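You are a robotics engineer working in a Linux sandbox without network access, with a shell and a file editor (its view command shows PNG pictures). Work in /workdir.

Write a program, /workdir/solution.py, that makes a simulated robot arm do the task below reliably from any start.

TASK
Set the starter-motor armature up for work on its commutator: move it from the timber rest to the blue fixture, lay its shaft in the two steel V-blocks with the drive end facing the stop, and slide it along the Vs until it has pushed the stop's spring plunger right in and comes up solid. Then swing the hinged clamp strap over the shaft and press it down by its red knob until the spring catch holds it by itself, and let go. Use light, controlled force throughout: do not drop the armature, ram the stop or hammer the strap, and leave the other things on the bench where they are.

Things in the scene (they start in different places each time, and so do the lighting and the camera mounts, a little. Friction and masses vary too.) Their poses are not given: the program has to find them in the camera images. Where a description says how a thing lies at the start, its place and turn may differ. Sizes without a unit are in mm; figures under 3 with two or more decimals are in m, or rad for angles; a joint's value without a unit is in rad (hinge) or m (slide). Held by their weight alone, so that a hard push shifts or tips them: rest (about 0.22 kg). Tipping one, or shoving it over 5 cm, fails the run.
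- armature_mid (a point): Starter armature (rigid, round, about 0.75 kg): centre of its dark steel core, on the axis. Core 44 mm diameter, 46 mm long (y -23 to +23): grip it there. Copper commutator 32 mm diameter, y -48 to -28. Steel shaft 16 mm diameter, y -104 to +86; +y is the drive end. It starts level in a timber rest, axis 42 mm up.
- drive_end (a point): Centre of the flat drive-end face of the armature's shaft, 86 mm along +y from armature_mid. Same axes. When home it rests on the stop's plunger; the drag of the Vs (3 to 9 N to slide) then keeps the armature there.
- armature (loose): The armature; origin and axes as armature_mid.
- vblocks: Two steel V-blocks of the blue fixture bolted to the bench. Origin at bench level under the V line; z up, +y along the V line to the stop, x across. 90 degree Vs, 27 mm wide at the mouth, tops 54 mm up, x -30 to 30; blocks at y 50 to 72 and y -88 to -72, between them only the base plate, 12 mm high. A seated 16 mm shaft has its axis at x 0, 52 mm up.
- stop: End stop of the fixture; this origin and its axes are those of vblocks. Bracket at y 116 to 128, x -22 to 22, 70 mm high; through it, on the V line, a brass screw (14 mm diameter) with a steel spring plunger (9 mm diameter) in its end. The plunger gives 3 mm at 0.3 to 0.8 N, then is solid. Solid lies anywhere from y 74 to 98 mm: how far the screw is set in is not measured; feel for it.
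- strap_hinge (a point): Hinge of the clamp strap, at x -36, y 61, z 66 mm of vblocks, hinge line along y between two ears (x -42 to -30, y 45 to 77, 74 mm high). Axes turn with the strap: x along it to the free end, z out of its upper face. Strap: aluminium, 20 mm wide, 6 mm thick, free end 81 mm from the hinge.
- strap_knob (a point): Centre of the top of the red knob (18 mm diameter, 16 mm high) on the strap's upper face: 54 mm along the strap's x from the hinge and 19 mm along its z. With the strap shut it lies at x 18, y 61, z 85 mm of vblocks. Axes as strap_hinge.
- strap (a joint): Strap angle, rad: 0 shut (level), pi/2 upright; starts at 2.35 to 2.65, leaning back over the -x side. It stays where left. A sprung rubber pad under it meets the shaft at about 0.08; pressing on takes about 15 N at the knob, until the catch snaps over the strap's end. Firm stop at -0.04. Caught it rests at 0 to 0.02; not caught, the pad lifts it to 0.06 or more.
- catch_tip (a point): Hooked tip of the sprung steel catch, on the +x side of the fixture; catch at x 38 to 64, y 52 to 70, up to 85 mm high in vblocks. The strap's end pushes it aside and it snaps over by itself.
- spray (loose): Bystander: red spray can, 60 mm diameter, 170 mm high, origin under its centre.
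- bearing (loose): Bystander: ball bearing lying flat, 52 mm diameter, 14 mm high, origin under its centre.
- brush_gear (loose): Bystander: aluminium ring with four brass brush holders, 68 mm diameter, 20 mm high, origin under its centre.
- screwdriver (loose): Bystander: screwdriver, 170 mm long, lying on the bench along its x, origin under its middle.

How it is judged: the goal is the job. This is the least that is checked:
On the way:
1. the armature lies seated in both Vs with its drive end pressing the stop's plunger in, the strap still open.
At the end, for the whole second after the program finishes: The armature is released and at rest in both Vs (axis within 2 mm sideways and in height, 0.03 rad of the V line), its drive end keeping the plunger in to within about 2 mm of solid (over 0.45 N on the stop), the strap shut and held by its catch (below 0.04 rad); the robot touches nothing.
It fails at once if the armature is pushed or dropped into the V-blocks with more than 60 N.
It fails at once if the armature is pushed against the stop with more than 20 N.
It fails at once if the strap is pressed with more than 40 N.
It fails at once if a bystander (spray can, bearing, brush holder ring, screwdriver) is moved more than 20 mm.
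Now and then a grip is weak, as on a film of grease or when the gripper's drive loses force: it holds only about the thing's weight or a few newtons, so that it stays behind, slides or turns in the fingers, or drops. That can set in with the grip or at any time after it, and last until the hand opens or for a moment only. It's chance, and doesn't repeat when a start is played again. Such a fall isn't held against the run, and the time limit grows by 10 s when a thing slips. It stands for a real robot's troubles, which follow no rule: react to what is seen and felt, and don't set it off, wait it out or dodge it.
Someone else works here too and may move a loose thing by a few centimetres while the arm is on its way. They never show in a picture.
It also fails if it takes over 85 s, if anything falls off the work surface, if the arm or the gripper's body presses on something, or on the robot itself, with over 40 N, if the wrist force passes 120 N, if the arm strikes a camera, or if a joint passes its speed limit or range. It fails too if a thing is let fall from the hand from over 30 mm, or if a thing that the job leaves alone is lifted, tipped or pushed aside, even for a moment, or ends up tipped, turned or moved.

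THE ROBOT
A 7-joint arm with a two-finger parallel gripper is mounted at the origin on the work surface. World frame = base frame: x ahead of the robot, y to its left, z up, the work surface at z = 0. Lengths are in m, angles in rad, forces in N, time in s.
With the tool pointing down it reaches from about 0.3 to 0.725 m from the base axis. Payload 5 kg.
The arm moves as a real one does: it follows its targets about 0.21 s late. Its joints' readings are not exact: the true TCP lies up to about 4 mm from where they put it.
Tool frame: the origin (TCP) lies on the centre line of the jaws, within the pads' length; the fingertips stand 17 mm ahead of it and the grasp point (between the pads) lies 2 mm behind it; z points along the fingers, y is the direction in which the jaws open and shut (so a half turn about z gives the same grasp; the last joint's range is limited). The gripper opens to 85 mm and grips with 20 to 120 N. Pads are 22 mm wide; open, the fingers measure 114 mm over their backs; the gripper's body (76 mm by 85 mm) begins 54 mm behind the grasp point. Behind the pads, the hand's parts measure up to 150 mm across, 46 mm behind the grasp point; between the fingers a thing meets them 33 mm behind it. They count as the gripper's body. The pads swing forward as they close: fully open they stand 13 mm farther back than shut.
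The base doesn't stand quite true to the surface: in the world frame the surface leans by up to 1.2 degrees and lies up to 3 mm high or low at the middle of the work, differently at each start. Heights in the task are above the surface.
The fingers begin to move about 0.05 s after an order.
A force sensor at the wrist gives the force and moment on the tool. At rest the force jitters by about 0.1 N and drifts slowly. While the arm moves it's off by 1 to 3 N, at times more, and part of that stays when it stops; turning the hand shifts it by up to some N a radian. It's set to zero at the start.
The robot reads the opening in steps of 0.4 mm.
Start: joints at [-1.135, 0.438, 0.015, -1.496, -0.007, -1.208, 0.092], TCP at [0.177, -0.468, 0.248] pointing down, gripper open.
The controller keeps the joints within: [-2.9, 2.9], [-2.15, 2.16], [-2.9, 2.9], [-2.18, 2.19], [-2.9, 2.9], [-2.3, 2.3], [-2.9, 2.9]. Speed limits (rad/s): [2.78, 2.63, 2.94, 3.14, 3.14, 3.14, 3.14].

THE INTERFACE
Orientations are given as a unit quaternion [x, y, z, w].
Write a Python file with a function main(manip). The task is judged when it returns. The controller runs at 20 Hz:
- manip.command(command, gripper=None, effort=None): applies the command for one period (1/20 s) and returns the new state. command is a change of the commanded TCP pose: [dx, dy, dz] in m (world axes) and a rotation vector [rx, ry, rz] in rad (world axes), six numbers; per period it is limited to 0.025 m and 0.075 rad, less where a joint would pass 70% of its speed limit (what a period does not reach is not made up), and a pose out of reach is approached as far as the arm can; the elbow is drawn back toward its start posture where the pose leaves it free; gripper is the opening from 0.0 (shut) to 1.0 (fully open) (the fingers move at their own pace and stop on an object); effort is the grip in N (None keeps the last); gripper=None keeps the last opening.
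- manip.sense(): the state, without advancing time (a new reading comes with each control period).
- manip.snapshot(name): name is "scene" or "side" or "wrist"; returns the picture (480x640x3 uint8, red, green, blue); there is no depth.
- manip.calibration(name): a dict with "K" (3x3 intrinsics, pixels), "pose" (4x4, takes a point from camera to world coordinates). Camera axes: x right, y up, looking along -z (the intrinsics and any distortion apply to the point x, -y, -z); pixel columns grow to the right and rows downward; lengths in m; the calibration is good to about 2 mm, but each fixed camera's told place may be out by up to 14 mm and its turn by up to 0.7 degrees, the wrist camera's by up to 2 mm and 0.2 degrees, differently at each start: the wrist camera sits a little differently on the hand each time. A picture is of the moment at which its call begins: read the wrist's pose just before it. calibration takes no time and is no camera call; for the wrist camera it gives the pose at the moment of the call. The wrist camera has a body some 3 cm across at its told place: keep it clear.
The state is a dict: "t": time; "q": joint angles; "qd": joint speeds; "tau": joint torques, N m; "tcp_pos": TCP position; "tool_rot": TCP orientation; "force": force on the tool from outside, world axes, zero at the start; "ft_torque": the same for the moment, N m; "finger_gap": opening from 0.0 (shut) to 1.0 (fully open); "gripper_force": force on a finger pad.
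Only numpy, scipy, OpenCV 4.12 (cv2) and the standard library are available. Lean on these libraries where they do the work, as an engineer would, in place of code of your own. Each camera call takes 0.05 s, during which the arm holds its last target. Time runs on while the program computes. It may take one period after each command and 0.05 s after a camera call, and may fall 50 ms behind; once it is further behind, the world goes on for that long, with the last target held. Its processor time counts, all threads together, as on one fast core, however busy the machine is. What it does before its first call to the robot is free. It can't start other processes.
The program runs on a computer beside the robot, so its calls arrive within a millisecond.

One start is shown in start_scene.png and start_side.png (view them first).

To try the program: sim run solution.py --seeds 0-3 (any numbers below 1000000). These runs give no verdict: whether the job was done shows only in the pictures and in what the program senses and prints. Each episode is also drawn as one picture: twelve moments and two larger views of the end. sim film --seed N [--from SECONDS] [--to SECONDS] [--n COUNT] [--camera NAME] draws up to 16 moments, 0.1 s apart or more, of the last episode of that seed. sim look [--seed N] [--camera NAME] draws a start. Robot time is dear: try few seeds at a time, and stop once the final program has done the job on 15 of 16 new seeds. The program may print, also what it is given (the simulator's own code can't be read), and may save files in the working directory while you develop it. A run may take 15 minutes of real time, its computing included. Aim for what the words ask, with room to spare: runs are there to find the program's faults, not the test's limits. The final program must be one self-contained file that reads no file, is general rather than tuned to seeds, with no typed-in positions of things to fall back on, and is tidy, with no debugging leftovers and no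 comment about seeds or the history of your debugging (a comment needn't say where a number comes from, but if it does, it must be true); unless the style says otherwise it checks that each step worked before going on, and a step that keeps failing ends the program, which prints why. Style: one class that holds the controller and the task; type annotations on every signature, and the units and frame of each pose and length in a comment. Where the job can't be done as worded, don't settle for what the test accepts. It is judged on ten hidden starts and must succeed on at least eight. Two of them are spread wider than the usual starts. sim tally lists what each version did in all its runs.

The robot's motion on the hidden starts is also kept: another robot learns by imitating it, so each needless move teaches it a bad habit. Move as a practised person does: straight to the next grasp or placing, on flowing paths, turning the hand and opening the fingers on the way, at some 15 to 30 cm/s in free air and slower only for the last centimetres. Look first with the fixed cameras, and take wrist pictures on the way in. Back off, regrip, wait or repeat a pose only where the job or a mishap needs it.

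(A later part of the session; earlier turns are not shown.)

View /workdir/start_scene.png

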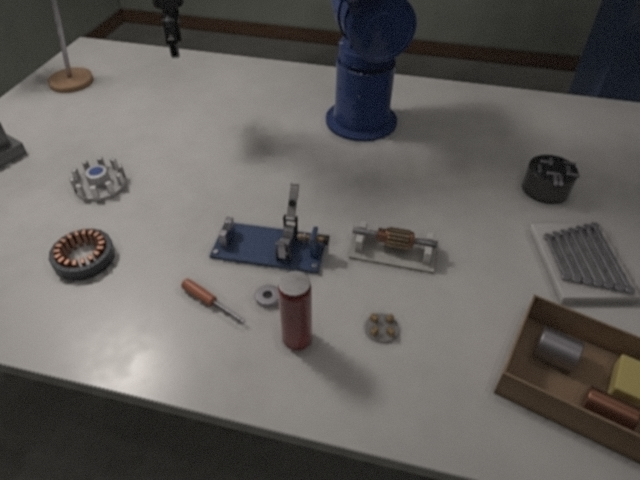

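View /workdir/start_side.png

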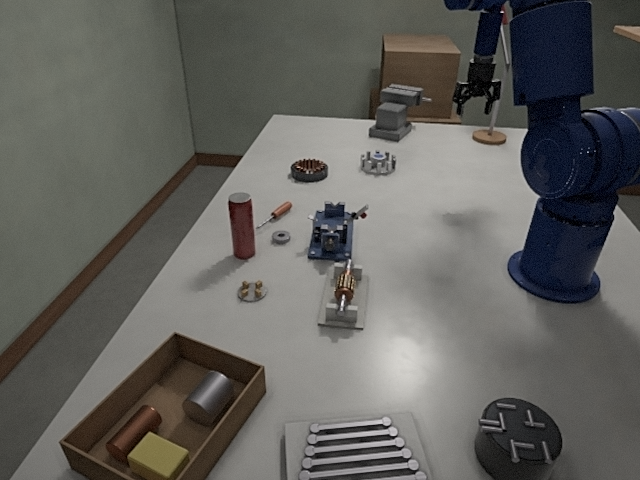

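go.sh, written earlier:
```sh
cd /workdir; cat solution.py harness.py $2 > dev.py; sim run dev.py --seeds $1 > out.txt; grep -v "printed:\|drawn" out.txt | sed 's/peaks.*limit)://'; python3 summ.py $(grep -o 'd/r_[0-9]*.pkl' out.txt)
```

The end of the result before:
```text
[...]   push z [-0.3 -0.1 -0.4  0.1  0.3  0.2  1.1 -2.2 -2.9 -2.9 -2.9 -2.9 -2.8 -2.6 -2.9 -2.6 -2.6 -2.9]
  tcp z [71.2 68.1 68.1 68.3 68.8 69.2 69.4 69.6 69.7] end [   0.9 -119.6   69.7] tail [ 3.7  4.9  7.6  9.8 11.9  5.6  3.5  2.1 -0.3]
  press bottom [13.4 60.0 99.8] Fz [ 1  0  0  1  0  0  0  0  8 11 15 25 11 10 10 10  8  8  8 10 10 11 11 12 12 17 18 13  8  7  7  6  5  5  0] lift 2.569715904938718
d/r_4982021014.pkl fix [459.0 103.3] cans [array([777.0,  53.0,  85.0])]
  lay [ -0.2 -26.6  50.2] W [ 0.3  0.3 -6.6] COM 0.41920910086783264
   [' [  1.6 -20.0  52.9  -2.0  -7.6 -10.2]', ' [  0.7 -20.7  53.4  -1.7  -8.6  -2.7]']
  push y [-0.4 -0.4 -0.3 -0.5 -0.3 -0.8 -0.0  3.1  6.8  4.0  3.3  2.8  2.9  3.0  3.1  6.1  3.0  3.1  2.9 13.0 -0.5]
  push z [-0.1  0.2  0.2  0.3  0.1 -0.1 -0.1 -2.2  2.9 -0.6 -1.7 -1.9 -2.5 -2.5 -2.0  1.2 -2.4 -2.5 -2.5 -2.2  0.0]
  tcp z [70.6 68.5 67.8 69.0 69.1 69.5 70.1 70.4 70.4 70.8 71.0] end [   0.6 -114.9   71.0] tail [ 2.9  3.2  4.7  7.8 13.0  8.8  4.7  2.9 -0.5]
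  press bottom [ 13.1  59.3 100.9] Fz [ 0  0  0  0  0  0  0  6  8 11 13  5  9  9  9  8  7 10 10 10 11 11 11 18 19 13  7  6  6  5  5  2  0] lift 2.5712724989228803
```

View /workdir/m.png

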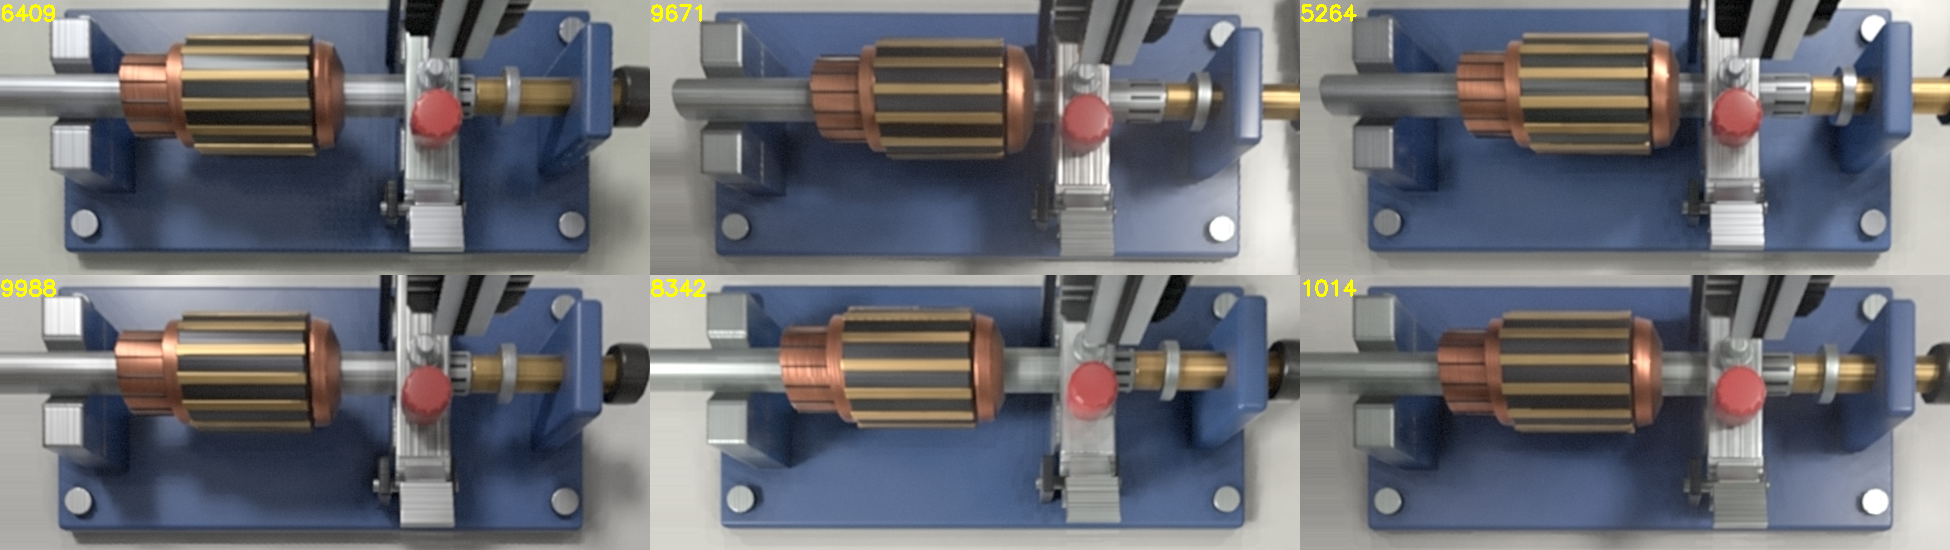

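```bash
cd /workdir && cat -n solution.py | sed -n 1,480p
```

```bash
cd /workdir && cat -n solution.py | sed -n 481,1000p
```

```bash
cd /workdir && cat go.sh harness.py summ.py show.py; sim tally; ls
```

```text
     1	"""Set a starter armature into the V-blocks, slide it home against the stop and clamp it.
     2	
     3	The fixed cameras find the armature and the fixture, wrist pictures taken on the way refine both, and every contact
     4	is made by feel. The arm's joints have too much friction to slide a gripped shaft lightly in the Vs, so the shaft is
     5	let go there, seats under its own weight, and is pushed home by its rear end.
     6	
     7	Poses are 4x4 matrices. A "hand vector" is the TCP's world x, y, z (m), the hand's lean about world x and y, and the
     8	yaw of the tool's x (rad).
     9	"""
    10	from __future__ import annotations
    11	
    12	from typing import Any, Callable, Iterable, Optional
    13	
    14	import cv2
    15	import numpy as np
    16	from scipy.ndimage import gaussian_filter1d
    17	from scipy.optimize import minimize
    18	from scipy.spatial.transform import Rotation
    19	
    20	Array = np.ndarray
    21	# A picture (white-balanced RGB, bench = 1), its intrinsics (pixels) and its camera-to-world pose (m).
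    22	View = tuple[Array, Array, Array]
    23	# A convex piece of a thing: its corners (m, the thing's frame) and its look in the feature picture.
    24	Part = tuple[Array, tuple[float, float, float]]
    25	# Edge samples: points (m) and outward normals in the thing's frame, and the kind of edge at each.
    26	Edges = tuple[Array, Array, Array]
    27	
    28	MM = 1e-3
    29	UP = np.array([0.0, 0.0, 1.0])
    30	PERIOD = 0.05  # s
    31	CRUISE, ACCELERATION, TURN_RATE = 0.27, 0.7, 1.1  # m/s, m/s^2, rad/s
    32	
    33	# Armature frame, m. Sections: (y from, y to, radius at from, radius at to).
    34	SECTIONS = np.array([[-104, -48, 8, 8], [-48, -28, 16, 16], [-28, -23, 19.5, 19.5], [-23, 23, 22.3, 22.3],
    35	                     [23, 29, 19.5, 19.5], [29, 34, 19.5, 11], [34, 86, 8, 8]]) * MM
    36	# Where its copper ends: (y, radius of the border seen from the middle, seen from beyond it, way out along y).
    37	COPPER_BORDERS = np.array([[-23.8, 22, 19.5, 1], [23.5, 22, 19.5, -1], [34, 11, 8, 1]]) * [MM, MM, MM, 1]
    38	REAR_END, DRIVE_END = -0.104, 0.086
    39	GRIP_AT, GRIP_DEPTH = -0.009, 0.006  # the TCP along y (near the balance point), and how far below the axis
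    40	REST_AXIS = 0.042  # m, height of the axis above the bench at the start
    41	
    42	# Vblocks frame, m. Boxes: (x from, x to, y from, y to, z from, z to).
    43	PLATE = np.array([-57.3, 57.3, -106.6, 141, 0, 12]) * MM
    44	V_BLOCKS = np.array([[-30, 30, -88, -72, 12, 54], [-30, 30, 50, 72, 12, 54]]) * MM
    45	BRACKET = np.array([-22, 22, 116, 128, 12, 70]) * MM
    46	CLAMP = np.array([-42, 64, 45, 77, 12, 85]) * MM
    47	BOLTS = np.array([[x, y, 17.4] for x in (-45, 45) for y in (-94.3, 131.1)]) * MM
    48	BOLT_RADIUS, CHAMFER = 0.006, 0.0004
    49	SEATED_AXIS = 0.052
    50	LAY_AT = 0.0665 - DRIVE_END  # armature_mid's y with the commutator clear of its block and the shaft of the plunger
    51	HOME_RANGE = (0.074 - DRIVE_END, 0.098 - DRIVE_END)  # armature_mid's y with the stop solid
    52	PUSH_HEIGHT = 0.0495  # of the fingertips as they set off toward the shaft's rear end
    53	RUN_UP = 0.011  # from there to the shaft; it gets the joints moving steadily before they bear a load
    54	HINGE = np.array([-0.036, 0.061, 0.066])
    55	
    56	# Strap frame, m, and strap angles, rad.
    57	STRAP_LENGTH, STRAP_HALF, KNOB_ALONG, KNOB_ABOVE, KNOB_RADIUS = 0.081, 0.003, 0.054, 0.019, 0.009
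    58	CATCH_TRAVEL = 0.0098  # of the knob, from where the strap meets the catch down to the firm stop
    59	BEHIND_STRAP, ABOVE_CATCH, FIRM_STOP = 2.72, 0.23, -0.04
    60	
    61	# Arm, m: the shoulder's height, the wrist's distance behind the TCP, and how far from the shoulder it may be.
    62	SHOULDER, WRIST_BACK, NEAREST_WRIST, FARTHEST_WRIST = 0.331, 0.342, 0.378, 0.73
    63	
    64	# Tool frame, m.
    65	STROKE, READY_GAP, CORE_GAP, LOST_GAP = 0.085, 0.068, 0.043, 0.038
    66	PAD_HALF, FINGERTIP = 0.011, 0.017
    67	
    68	# Forces, N.
    69	GRIP_FORCE, TOUCH, BUMP = 45.0, 2.5, 15.0
    70	MOST_DRAG, SOLID_RISE, MOST_PUSH, MOST_PRESS = 10.0, 4.5, 20.0, 29.0
    71	
    72	# Looks in the feature pictures: (redness, yellowness, darkness) and (blueness, unused, unused).
    73	COPPER, CORE, STEEL = (0.2, 0.04, 0.06), (0.0, 0.17, 0.09), (0.0, 0.0, 0.04)
    74	BLUE, NOT_BLUE = (1.0, 0.0, 0.0), (0.2, 0.0, 0.0)
    75	# Kinds of edge.
    76	BLUE_RIM, CORE_SIDE, COPPER_SIDE, COPPER_END, SHAFT_SIDE = range(5)
    77	
    78	
    79	# ---- Geometry ----
    80	
    81	def unit(v: Array) -> Array:
    82	    return v / np.linalg.norm(v, axis=-1, keepdims=True)
    83	
    84	
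    85	def limited(v: Array, size: float) -> Array:
    86	    return v * min(1.0, size / max(np.linalg.norm(v), 1e-12))
    87	
    88	
    89	def beyond(value: Array, band: float) -> Array:
    90	    """The part of a value that lies outside +-band."""
    91	    return value - np.clip(value, -band, band)
    92	
    93	
    94	def turn(axis: str, angle: float) -> Rotation:
    95	    return Rotation.from_euler(axis, angle)
    96	
    97	
    98	def make_pose(position: Iterable[float], rotation: Optional[Rotation] = None) -> Array:
    99	    """Pose from a position (m) and a rotation, both in the parent frame."""
   100	    pose = np.eye(4)
   101	    pose[:3, 3] = position
   102	    if rotation is not None:
   103	        pose[:3, :3] = rotation.as_matrix()
   104	    return pose
   105	
   106	
   107	def carry_to(pose: Array, points: Array) -> Array:
   108	    """Points (m) of the pose's own frame, expressed in its parent frame."""
   109	    return np.asarray(points) @ pose[:3, :3].T + pose[:3, 3]
   110	
   111	
   112	def offset(pose: Array, origin: Array) -> Array:
   113	    """Shift (m) and rotation vector (rad), parent axes, that take `origin` to `pose`."""
   114	    return np.r_[pose[:3, 3] - origin[:3, 3], Rotation.from_matrix(pose[:3, :3] @ origin[:3, :3].T).as_rotvec()]
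   115	
   116	
   117	def moved(pose: Array, change: Array) -> Array:
   118	    """The pose shifted (m) and turned about its own origin (rotation vector, rad), parent axes."""
   119	    return make_pose(pose[:3, 3] + change[:3], Rotation.from_rotvec(change[3:]) * Rotation.from_matrix(pose[:3, :3]))
   120	
   121	
   122	def yawed(pose: Array, yaw: float) -> Array:
   123	    """The world pose (m) turned about the vertical through its origin (rad)."""
   124	    return moved(pose, np.r_[0, 0, 0, 0, 0, yaw])
   125	
   126	
   127	def lying(position: Array, axis: Array) -> Array:
   128	    """World pose of an armature at `position` (m) with its y along `axis` and its x level."""
   129	    along = unit(axis)
   130	    across = unit(np.cross(along, UP))
   131	    return make_pose(position, Rotation.from_matrix(np.c_[across, along, np.cross(across, along)]))
   132	
   133	
   134	def covariance(pose: Array, spread: Iterable[float]) -> Array:
   135	    """6x6 covariance in world axes of deviations (m and rad) along and about the pose's own axes."""
   136	    axes = np.kron(np.eye(2), pose[:3, :3])
   137	    return axes @ np.diag(np.square(spread)) @ axes.T
   138	
   139	
   140	def box_corners(box: Array) -> Array:
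   141	    """Corners (m) of a box, in the box's frame."""
   142	    return np.array([[x, y, z] for x in box[:2] for y in box[2:4] for z in box[4:]])
   143	
   144	
   145	def hand_pose(hand: Array) -> Array:
   146	    """World tool pose (m) of a hand vector."""
   147	    return make_pose(hand[:3], Rotation.from_rotvec([hand[3], hand[4], 0]) * turn("z", hand[5]) * turn("x", np.pi))
   148	
   149	
   150	def hand_vector(pose: Array) -> Array:
   151	    """Hand vector of a world tool pose (m), its yaw within half a turn of the TCP's bearing from the base."""
   152	    back = -pose[:3, 2]
   153	    lean = np.cross(UP, back) / np.sinc(np.arccos(np.clip(back[2], -1, 1)) / np.pi)
   154	    ahead = Rotation.from_rotvec(-lean).apply(pose[:3, 0])
   155	    bearing = np.arctan2(pose[1, 3], pose[0, 3])
   156	    twist = (np.arctan2(ahead[1], ahead[0]) - bearing + np.pi) % (2 * np.pi) - np.pi
   157	    return np.r_[pose[:3, 3], lean[:2], bearing + twist]
   158	
   159	
   160	def within_reach(pose: Array) -> Array:
   161	    """The world tool pose (m), leaned about its TCP as far as it takes to keep the wrist within the arm's reach.
   162	
   163	    Far out it leans mainly about the tool's x, which keeps the fingers square to the shaft."""
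   164	    wrist = pose[:3, 3] - WRIST_BACK * pose[:3, 2] - SHOULDER * UP
   165	    distance, outward = np.linalg.norm(wrist), unit(wrist * [1, 1, 0])
   166	    too_far, too_near = 0.006 * np.logaddexp(0, np.array([distance - FARTHEST_WRIST, NEAREST_WRIST - distance]) / 0.006)
   167	    sideways = unit(outward - 0.9 * (outward @ pose[:3, 0]) * pose[:3, 0])
   168	    shift = too_near * outward - too_far * sideways / max(sideways @ unit(wrist), 0.5)
   169	    return moved(pose, np.r_[0, 0, 0, limited(np.cross(UP, shift) / WRIST_BACK, 0.5)])
   170	
   171	
   172	def upright_hand(frame: Array, tcp: Iterable[float], yaw: float) -> Array:
   173	    """Hand vector that points down a frame's z (world pose, m), with TCP (m) and yaw (rad) given in that frame."""
   174	    return hand_vector(frame @ make_pose(tcp, turn("z", yaw) * turn("x", np.pi)))
   175	
   176	
   177	def at_height(hand: Array, height: float) -> Array:
   178	    """The hand vector with its TCP at a world height (m)."""
   179	    return np.r_[hand[:2], height, hand[3:]]
   180	
   181	
   182	def timed_path(corners: list[Array], speed: float, rounding: float) -> tuple[Array, Array]:
   183	    """Times (s) and hand vectors of a flowing path (m/s) by the corners, each rounded over about `rounding` (m)."""
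   184	    legs = np.diff(corners, axis=0)
   185	    lengths = np.maximum(np.linalg.norm(legs[:, :3], axis=1), 0.05 * np.linalg.norm(legs[:, 3:], axis=1))
   186	    marks = np.r_[0, np.cumsum(lengths + 1e-5)]
   187	    along, step = np.linspace(0, marks[-1], int(marks[-1] / 0.002) + 8, retstep=True)
   188	    path = np.array([np.interp(along, marks, column) for column in np.transpose(corners)]).T
   189	    pad = len(path) - 1
   190	    path = gaussian_filter1d(np.pad(path, ((pad, pad), (0, 0)), "reflect", reflect_type="odd"),
   191	                             min(rounding / step, pad / 5), axis=0)[pad:-pad]
   192	    slope = np.gradient(path, step, axis=0)
   193	    bend = np.linalg.norm(np.gradient(slope[:, :3], step, axis=0), axis=1)
   194	    top = np.minimum.reduce([np.full(len(path), speed), np.sqrt(ACCELERATION / (bend + 1e-6)),
   195	                             TURN_RATE / (np.linalg.norm(slope[:, 3:], axis=1) + 1e-6),
   196	                             0.04 + 5.0 * along, 0.03 + 4.0 * (marks[-1] - along)])
   197	    top[0], top[-1] = 0.02, 0.01
   198	    pace = np.sqrt((top[None] ** 2 + 2 * ACCELERATION * np.abs(along[:, None] - along[None])).min(axis=1))
   199	    return np.r_[0, np.cumsum(2 * step / (pace[1:] + pace[:-1]))], path
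   200	
   201	
   202	def on_strap(angle: float, along: float, above: float) -> Array:
   203	    """Point (m, vblocks frame) that lies `along` the strap's x and `above` along its z (m) at a strap angle (rad)."""
   204	    return HINGE + turn("y", -angle).apply([along, 0, above])
   205	
   206	
   207	def sweep_tcp(angle: float) -> Array:
   208	    """TCP (m, vblocks frame) at which the shut, upright fingers have pushed the strap to `angle` (rad).
   209	
   210	    While the strap leans back their flat side pushes its end, then the knob's rim, and rises a little faster than
   211	    these do, so that friction helps. Past upright their lower edge rides on the knob's top."""
   212	    if angle > np.pi / 2:
   213	        edge = on_strap(angle, KNOB_ALONG + KNOB_RADIUS, KNOB_ABOVE)
   214	        edge[0] = min(edge[0], on_strap(angle, STRAP_LENGTH, STRAP_HALF)[0])
   215	        edge[2] -= np.interp(angle, [np.pi / 2, 1.9, 2.3, 2.75], [0.009, 0.006, 0.008, 0.012])
   216	    else:
   217	        edge = on_strap(angle, KNOB_ALONG + np.interp(angle, [0, 0.7, np.pi / 2], [0.007, 0.002, 0]), KNOB_ABOVE)
   218	    return edge + [-PAD_HALF, 0, FINGERTIP]
   219	
   220	
   221	# ---- Pictures ----
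   222	
   223	def project(view: View, points: Array) -> Array:
   224	    """Pixels of world points (m)."""
   225	    _, intrinsics, camera = view
   226	    local = (points - camera[:3, 3]) @ camera[:3, :3] * [1, -1, -1]
   227	    return (local @ intrinsics.T)[..., :2] / np.maximum(local[..., 2:], 0.02)
   228	
   229	
   230	def unproject(view: View, pixel: Array, height: float) -> Array:
   231	    """World point (m) that a pixel shows at a world height (m)."""
   232	    _, intrinsics, camera = view
   233	    ray = camera[:3, :3] @ (np.linalg.solve(intrinsics, [*pixel, 1.0]) * [1, -1, -1])
   234	    return camera[:3, 3] + ray * (height - camera[2, 3]) / ray[2]
   235	
   236	
   237	def in_view(view: View, points: Array, margin: float) -> Array:
   238	    """Whether world points (m) show at least `margin` pixels inside the picture."""
   239	    pixels = project(view, points)
   240	    return ((pixels > margin) & (pixels < np.array(view[0].shape[1::-1]) - margin)).all(axis=-1)
   241	
   242	
   243	def eye_in(view: View, pose: Array) -> Array:
   244	    """The camera's place (m) in the frame of a world pose."""
   245	    return carry_to(np.linalg.inv(pose), view[2][:3, 3])
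   246	
   247	
   248	def sample(picture: Array, pixels: Array) -> Array:
   249	    """The picture's values at a two-dimensional array of pixels."""
   250	    return cv2.remap(picture, pixels.astype(np.float32), None, cv2.INTER_LINEAR, borderMode=cv2.BORDER_REPLICATE)
   251	
   252	
   253	def white_balanced(picture: Array) -> Array:
   254	    """The picture scaled so that the bench, its brighter neutral part, is 1 in each colour."""
   255	    some = picture[100::8, 40:-40:8].reshape(-1, 3).astype(np.float32)
   256	    level = some.min(axis=1)
   257	    bench = np.median(some[level >= np.percentile(level, 70)], axis=0)
   258	    return cv2.GaussianBlur(cv2.transform(picture.astype(np.float32), np.diag(1 / bench)), (3, 3), 0.7)
   259	
   260	
   261	def shrunk(view: View, scale: float) -> View:
   262	    picture, intrinsics, camera = view
   263	    small = cv2.resize(picture, None, fx=scale, fy=scale, interpolation=cv2.INTER_AREA)
   264	    shift = (scale - 1) / 2
   265	    return small, np.array([[scale, 0, shift], [0, scale, shift], [0, 0, 1]]) @ intrinsics, camera
   266	
   267	
   268	def contrast(a: Array, b: Array) -> Array:
   269	    return (a - b) / (a + b + 0.1)
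   270	
   271	
   272	def armature_features(picture: Array) -> Array:
   273	    red, green, blue = cv2.split(picture)
   274	    redness = contrast(red, green)
   275	    darkness = np.clip(0.85 - green, 0, 0.5) * (contrast(red, blue) > -0.03) * (green > 0.15)
   276	    return cv2.merge([np.clip(redness, 0, 0.2), np.clip(1.5 * contrast(green, blue) - 0.8 * np.abs(redness), 0, 0.2),
   277	                      0.2 * darkness])
   278	
   279	
   280	def fixture_features(picture: Array) -> Array:
   281	    blueness = np.clip((contrast(picture[..., 2], picture[..., 0]) - 0.03) / 0.1, 0, 1)
   282	    return cv2.merge([blueness, 0 * blueness, 0 * blueness])
   283	
   284	
   285	def texture(picture: Array, blur: float) -> Array:
   286	    """The picture's detail at a scale of `blur` pixels, nearly free of the lighting."""
   287	    level = np.log(picture[..., 0] + 0.1)
   288	    return cv2.GaussianBlur(level, (0, 0), blur) - cv2.blur(level, (int(12 * blur) | 1,) * 2)
   289	
   290	
   291	# ---- Rough search: drawings slid over feature pictures ----
   292	
   293	def armature_parts() -> list[Part]:
   294	    angles = np.linspace(0, 2 * np.pi, 16, endpoint=False)
   295	    looks = (STEEL, COPPER, COPPER, CORE, COPPER, COPPER, STEEL)
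   296	    return [(np.array([[r * np.cos(a), y, r * np.sin(a)] for y, r in ((y0, r0), (y1, r1)) for a in angles]), look)
   297	            for (y0, y1, r0, r1), look in zip(SECTIONS, looks)]
   298	
   299	
   300	def fixture_parts() -> list[Part]:
   301	    steel = [np.r_[box[:4], 0.04, box[5]] for box in V_BLOCKS] + [np.array([-40, 50, 52, 70, 30, 70]) * MM]
   302	    return ([(box_corners(box), BLUE) for box in (PLATE, *V_BLOCKS, BRACKET)]
   303	            + [(box_corners(box), NOT_BLUE) for box in steel])
   304	
   305	
   306	ARMATURE_PARTS, FIXTURE_PARTS = armature_parts(), fixture_parts()
   307	
   308	
   309	def match(view: View, features: Array, parts: list[Part], pose: Array, reach: float) -> tuple[float, Array]:
   310	    """Slide a drawing of the thing at `pose` (world, m) by up to `reach` (m) over the features.
   311	
   312	    Returns the best correlation and the world pose there, at the same height."""
   313	    if parts is ARMATURE_PARTS:  # drawn from far to near along its axis
   314	        eye = eye_in(view, pose)
   315	        parts = sorted(parts, key=lambda part: -abs(part[0][:, 1].mean() - eye[1]))
   316	    pixels = [project(view, carry_to(pose, points)) for points, _ in parts]
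   317	    per_metre = view[1][0, 0] / np.linalg.norm(pose[:3, 3] - view[2][:3, 3])
   318	    corner = np.floor(np.vstack(pixels).min(axis=0) - 0.018 * per_metre).astype(int)
   319	    size = np.minimum(np.ceil(np.vstack(pixels).max(axis=0) + 0.018 * per_metre).astype(int) - corner, 300)
   320	    drawing = np.zeros((size[1], size[0], 3), np.float32)
   321	    for outline, (_, look) in zip(pixels, parts):
   322	        cv2.fillConvexPoly(drawing, cv2.convexHull(np.round((outline - corner) * 16).astype(np.int32)), look, shift=4)
   323	    margin = int(reach * per_metre) + 1
   324	    window = cv2.warpAffine(features, np.float32(np.c_[np.eye(2), margin - corner]), (size + 2 * margin).tolist(),
   325	                            flags=cv2.INTER_NEAREST)
   326	    scores = cv2.matchTemplate(window, cv2.GaussianBlur(drawing, (0, 0), 0.8), cv2.TM_CCOEFF_NORMED)
   327	    _, score, _, best = cv2.minMaxLoc(scores)
   328	    found = pose.copy()
   329	    found[:3, 3] = unproject(view, project(view, pose[:3, 3]) + best - margin, pose[2, 3])
   330	    return score, found
   331	
   332	
   333	def search(views: list[View], features: list[Array], parts: list[Part], pose: Array, yaws: Iterable[float],
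   334	           reach: float) -> tuple[float, Array]:
   335	    """Best joint match, within `reach` (m), of `pose` (world, m) turned by each of `yaws` (rad)."""
   336	    results = []
   337	    for yaw in yaws:
   338	        scores, poses = zip(*(match(v, f, parts, yawed(pose, yaw), reach) for v, f in zip(views, features)))
   339	        results.append((float(np.mean(scores)), np.average(poses, axis=0, weights=np.maximum(scores, 0.01) ** 4)))
   340	    return max(results, key=lambda result: result[0])
   341	
   342	
   343	def blobs(view: View, mask: Array, height: float, area: tuple[float, float], far: float) -> list[Array]:
   344	    """World centres (m, at `height`) of the mask's patches of the given area (m^2) within `far` (m) of the base."""
   345	    mask = cv2.morphologyEx(mask.astype(np.uint8), cv2.MORPH_CLOSE, np.ones((3, 3), np.uint8))
   346	    _, _, stats, centres = cv2.connectedComponentsWithStats(mask)
   347	    found = []
   348	    for pixels, centre in zip(stats[1:, cv2.CC_STAT_AREA], centres[1:]):
   349	        if pixels >= 12:
   350	            point = unproject(view, centre, height)
   351	            size = pixels * (np.linalg.norm(point - view[2][:3, 3]) / view[1][0, 0]) ** 2
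   352	            if area[0] < size < area[1] and point[0] > 0.1 and 0.25 < np.hypot(*point[:2]) < far:
   353	                found.append(point)
   354	    return found
   355	
   356	
   357	def locate(views: list[View], features: list[Array], masks: list[Array], parts: list[Part], height: float,
   358	           area: tuple[float, float]) -> tuple[float, Array]:
   359	    """Score and rough world pose (m) of a thing at a world height (m) that shows as a patch of some area (m^2)."""
   360	    places: list[Array] = []
   361	    for view, mask in zip(views, masks):
   362	        places += [p for p in blobs(view, mask, height, area, 0.85) if all(np.linalg.norm(p - q) > 0.04 for q in places)]
   363	    if not places:
   364	        return 0.0, np.eye(4)
   365	    rough = sorted((search(views, features, parts, make_pose(p), np.arange(6) * np.pi / 3, 0.03) for p in places),
   366	                   key=lambda result: -result[0])
   367	    yaws = np.r_[-0.5:0.6:0.25, np.pi - 0.5:np.pi + 0.6:0.25]
   368	    _, pose = max((search(views, features, parts, pose, yaws, 0.03) for _, pose in rough[:2]),
   369	                  key=lambda result: result[0])
   370	    return search(views, features, parts, pose, np.r_[-0.12:0.13:0.06], 0.03)
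   371	
   372	
   373	# ---- Fine poses: model edges pulled onto the picture's ----
   374	
   375	def fixture_edges(eye: Array) -> Edges:
   376	    """Borders of the blue paint as seen from `eye` (m, vblocks frame); the normals point away from the blue."""
   377	    points, normals = [], []
   378	    for box, is_plate in ((PLATE, True), (V_BLOCKS[0], False), (V_BLOCKS[1], False)):
   379	        for axis in (0, 1):
   380	            low, high = box[2 - 2 * axis:4 - 2 * axis]
   381	            along = np.arange(low + 0.004, high - 0.003, 0.006 if is_plate else 0.003)
   382	            if not is_plate and axis == 1:
   383	                along = along[np.abs(along) > 0.015]
   384	            for side, place in zip((-1, 1), box[2 * axis:2 * axis + 2]):
   385	                wall_seen = is_plate and side * (eye[axis] - place) > 0
   386	                row = np.full((len(along), 3), box[4] if wall_seen else box[5])
   387	                row[:, axis], row[:, 1 - axis] = place if is_plate else place - side * CHAMFER, along
   388	                points.append(row)
   389	                normals.append(np.tile(np.eye(3)[axis] * (side if is_plate else -side), (len(along), 1)))
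   390	    angles = np.linspace(0, 2 * np.pi, 12, endpoint=False)
   391	    ring = np.c_[np.cos(angles), np.sin(angles), 0 * angles]
   392	    for bolt in BOLTS:
   393	        far_side = ring[ring @ unit(eye - bolt) < 0.15]
   394	        points.append(bolt + BOLT_RADIUS * far_side)
   395	        normals.append(-far_side)
   396	    return np.vstack(points), np.vstack(normals), np.full(sum(map(len, points)), BLUE_RIM)
   397	
   398	
   399	def hidden_by_armature(points: Array, eye: Array, grown: float) -> Array:
   400	    """Whether the armature, thickened by `grown` (m), hides points from `eye` (both m, armature frame)."""
   401	    rays = unit(eye - points)
   402	    flat = rays[:, [0, 2]]
   403	    nearest = -(points[:, [0, 2]] * flat).sum(axis=1) / (flat ** 2).sum(axis=1)
   404	    miss = np.linalg.norm(points[:, [0, 2]] + nearest[:, None] * flat, axis=1)
   405	    hidden = np.zeros(len(points), bool)
   406	    for y0, y1, r0, r1 in SECTIONS:
   407	        radius = (r0 + r1) / 2 + grown
   408	        chord = np.sqrt(np.maximum(radius ** 2 - miss ** 2, 0) / (flat ** 2).sum(axis=1))
   409	        ends = points[:, 1, None] + rays[:, 1, None] * np.c_[np.maximum(nearest - chord, 0), nearest + chord]
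   410	        hidden |= ((miss < radius) & (nearest + chord > 0)
   411	                   & (ends.max(axis=1) > y0 - grown) & (ends.min(axis=1) < y1 + grown))
   412	    return hidden
   413	
   414	
   415	def armature_edges(eye: Array) -> Edges:
   416	    """Outline and colour borders of the armature as seen from `eye` (m, armature frame)."""
   417	    facing, distance = np.arctan2(eye[2], eye[0]), np.hypot(eye[0], eye[2])
   418	    rows = []  # y, radius, angle round the axis from the camera's side, normal along y (0: radial), kind
   419	    for index, kind, step in ((0, SHAFT_SIDE, 3), (2, COPPER_SIDE, 0.5), (3, CORE_SIDE, 3), (4, COPPER_SIDE, 0.6),
   420	                              (6, SHAFT_SIDE, 3)):
   421	        y0, y1, radius, _ = SECTIONS[index]
   422	        graze = np.arccos(min(radius / distance, 1.0))
   423	        rows += [(y, radius, side * graze, 0, kind) for y in np.arange(y0 + MM, y1 - MM, step * MM) for side in (-1, 1)]
   424	    for y, outer, inner, normal in COPPER_BORDERS:
   425	        radius = inner if np.sign(y) * (eye[1] - y) > 0 else outer
   426	        rows += [(y, radius, angle, normal, COPPER_END) for angle in np.linspace(-0.9, 0.9, 15)]
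   427	    y, _, radius, _ = SECTIONS[1]
   428	    rim = np.linspace(1.3, 2.4, 8) if eye[1] < y - 0.1 * distance else np.linspace(0.06, 0.9, 8)
   429	    rows += [(y, radius, side * angle, -1, COPPER_END) for angle in rim for side in (-1, 1)]
   430	    for y in (REAR_END, DRIVE_END):
   431	        far = np.pi * (np.sign(y) * (eye[1] - y) > 0)
   432	        rows += [(y, 0.0075, far + angle, np.sign(y), SHAFT_SIDE) for angle in np.linspace(-0.7, 0.7, 7)]
   433	    y, radius, angle, axial, kinds = np.array(rows).T
   434	    radial = np.c_[np.cos(facing + angle), 0 * angle, np.sin(facing + angle)]
   435	    points = radial * radius[:, None] + np.outer(y, [0, 1, 0])
   436	    normals = np.where(axial[:, None] == 0, radial, np.outer(axial, [0, 1, 0]))
   437	    seen = ~hidden_by_armature(points, eye, -0.4 * MM)
   438	    return points[seen], normals[seen], kinds[seen].astype(int)
   439	
   440	
   441	def edge_strength(profiles: Array, kinds: Array) -> Array:
   442	    """How much each step of the colour profiles (edge, step, RGB; running outward) looks like its kind of edge."""
   443	    blueness = contrast(profiles[..., 2], profiles[..., 0])
   444	    inside, outside = np.roll(blueness, 3, axis=1), np.roll(blueness, -3, axis=1)
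   445	    leaves_blue = np.clip((inside - outside - 0.03) / 0.06, 0, 1) * (np.abs(outside) < 0.12)
   446	    slopes = np.gradient(profiles, axis=1)
   447	    red, green, blue = np.moveaxis(slopes, -1, 0)
   448	    return np.choose(kinds[:, None], (red * leaves_blue, blue * (outside > -0.1), (2 * blue - red) * (outside > -0.1),
   449	                                      2 * (green - red), 2 * np.abs(slopes).mean(axis=2)))
   450	
   451	
   452	def fit(view: View, edges: Callable[[Array], Edges], start: Array, prior: Array, doubt: Array,
   453	        reaches: Iterable[float], hidden: Callable[[Array], Array]) -> tuple[Array, Array, Array]:
   454	    """Refine a world pose (m), from `start`, by pulling the thing's edges onto those of the picture.
   455	
   456	    `doubt` is the covariance of `prior` (world axes; m, rad), `reaches` how far each pass looks for an edge (m),
   457	    and `hidden` marks covered world points. Returns the pose, its covariance, and which edge samples agree."""
   458	    picture, intrinsics, camera = view
   459	    stiffness = information = np.linalg.inv(doubt)
   460	    pose, agree = start, np.zeros(1, bool)
   461	    for reach in reaches:
   462	        local, normals, kinds = edges(eye_in(view, pose))
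   463	        points, normals = carry_to(pose, local), normals @ pose[:3, :3].T
   464	        keep = in_view(view, points, 5) & ~hidden(points)
   465	        if keep.sum() < 15:
   466	            return start, doubt, np.zeros(1, bool)
   467	        points, normals, kinds = points[keep], normals[keep], kinds[keep]
   468	        pixels = project(view, points)
   469	        slope = np.stack([project(view, points + 1e-4 * axis) - pixels for axis in np.eye(3)], axis=2) / 1e-4
   470	        across = unit(np.einsum("nij,nj->ni", slope, normals))
   471	        span = max(2.0, reach * intrinsics[0, 0] / np.linalg.norm(points.mean(axis=0) - camera[:3, 3]))  # pixels
   472	        steps = np.arange(-int(span) - 4, int(span) + 5)
   473	        profiles = sample(picture, pixels[:, None] + steps[None, :, None] * across[:, None])
   474	        strength = edge_strength(cv2.GaussianBlur(profiles, (5, 1), 0.8), kinds)
   475	        peak = 4 + np.argmax((strength * np.exp(-0.5 * (steps / span) ** 2))[:, 4:-4], axis=1)
   476	        before, top, after = (strength[np.arange(len(peak)), peak + k] for k in (-1, 0, 1))
   477	        gap = steps[peak] + np.clip((after - before) / np.maximum(2 * (2 * top - before - after), 1e-6), -1, 1)
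   478	        found = top > 0.015
   479	        trust = found * np.where(kinds == SHAFT_SIDE, 0.6, 1.0) / (4 + span)
   480	        pull = np.einsum("ni,nij->nj", across, slope)
```

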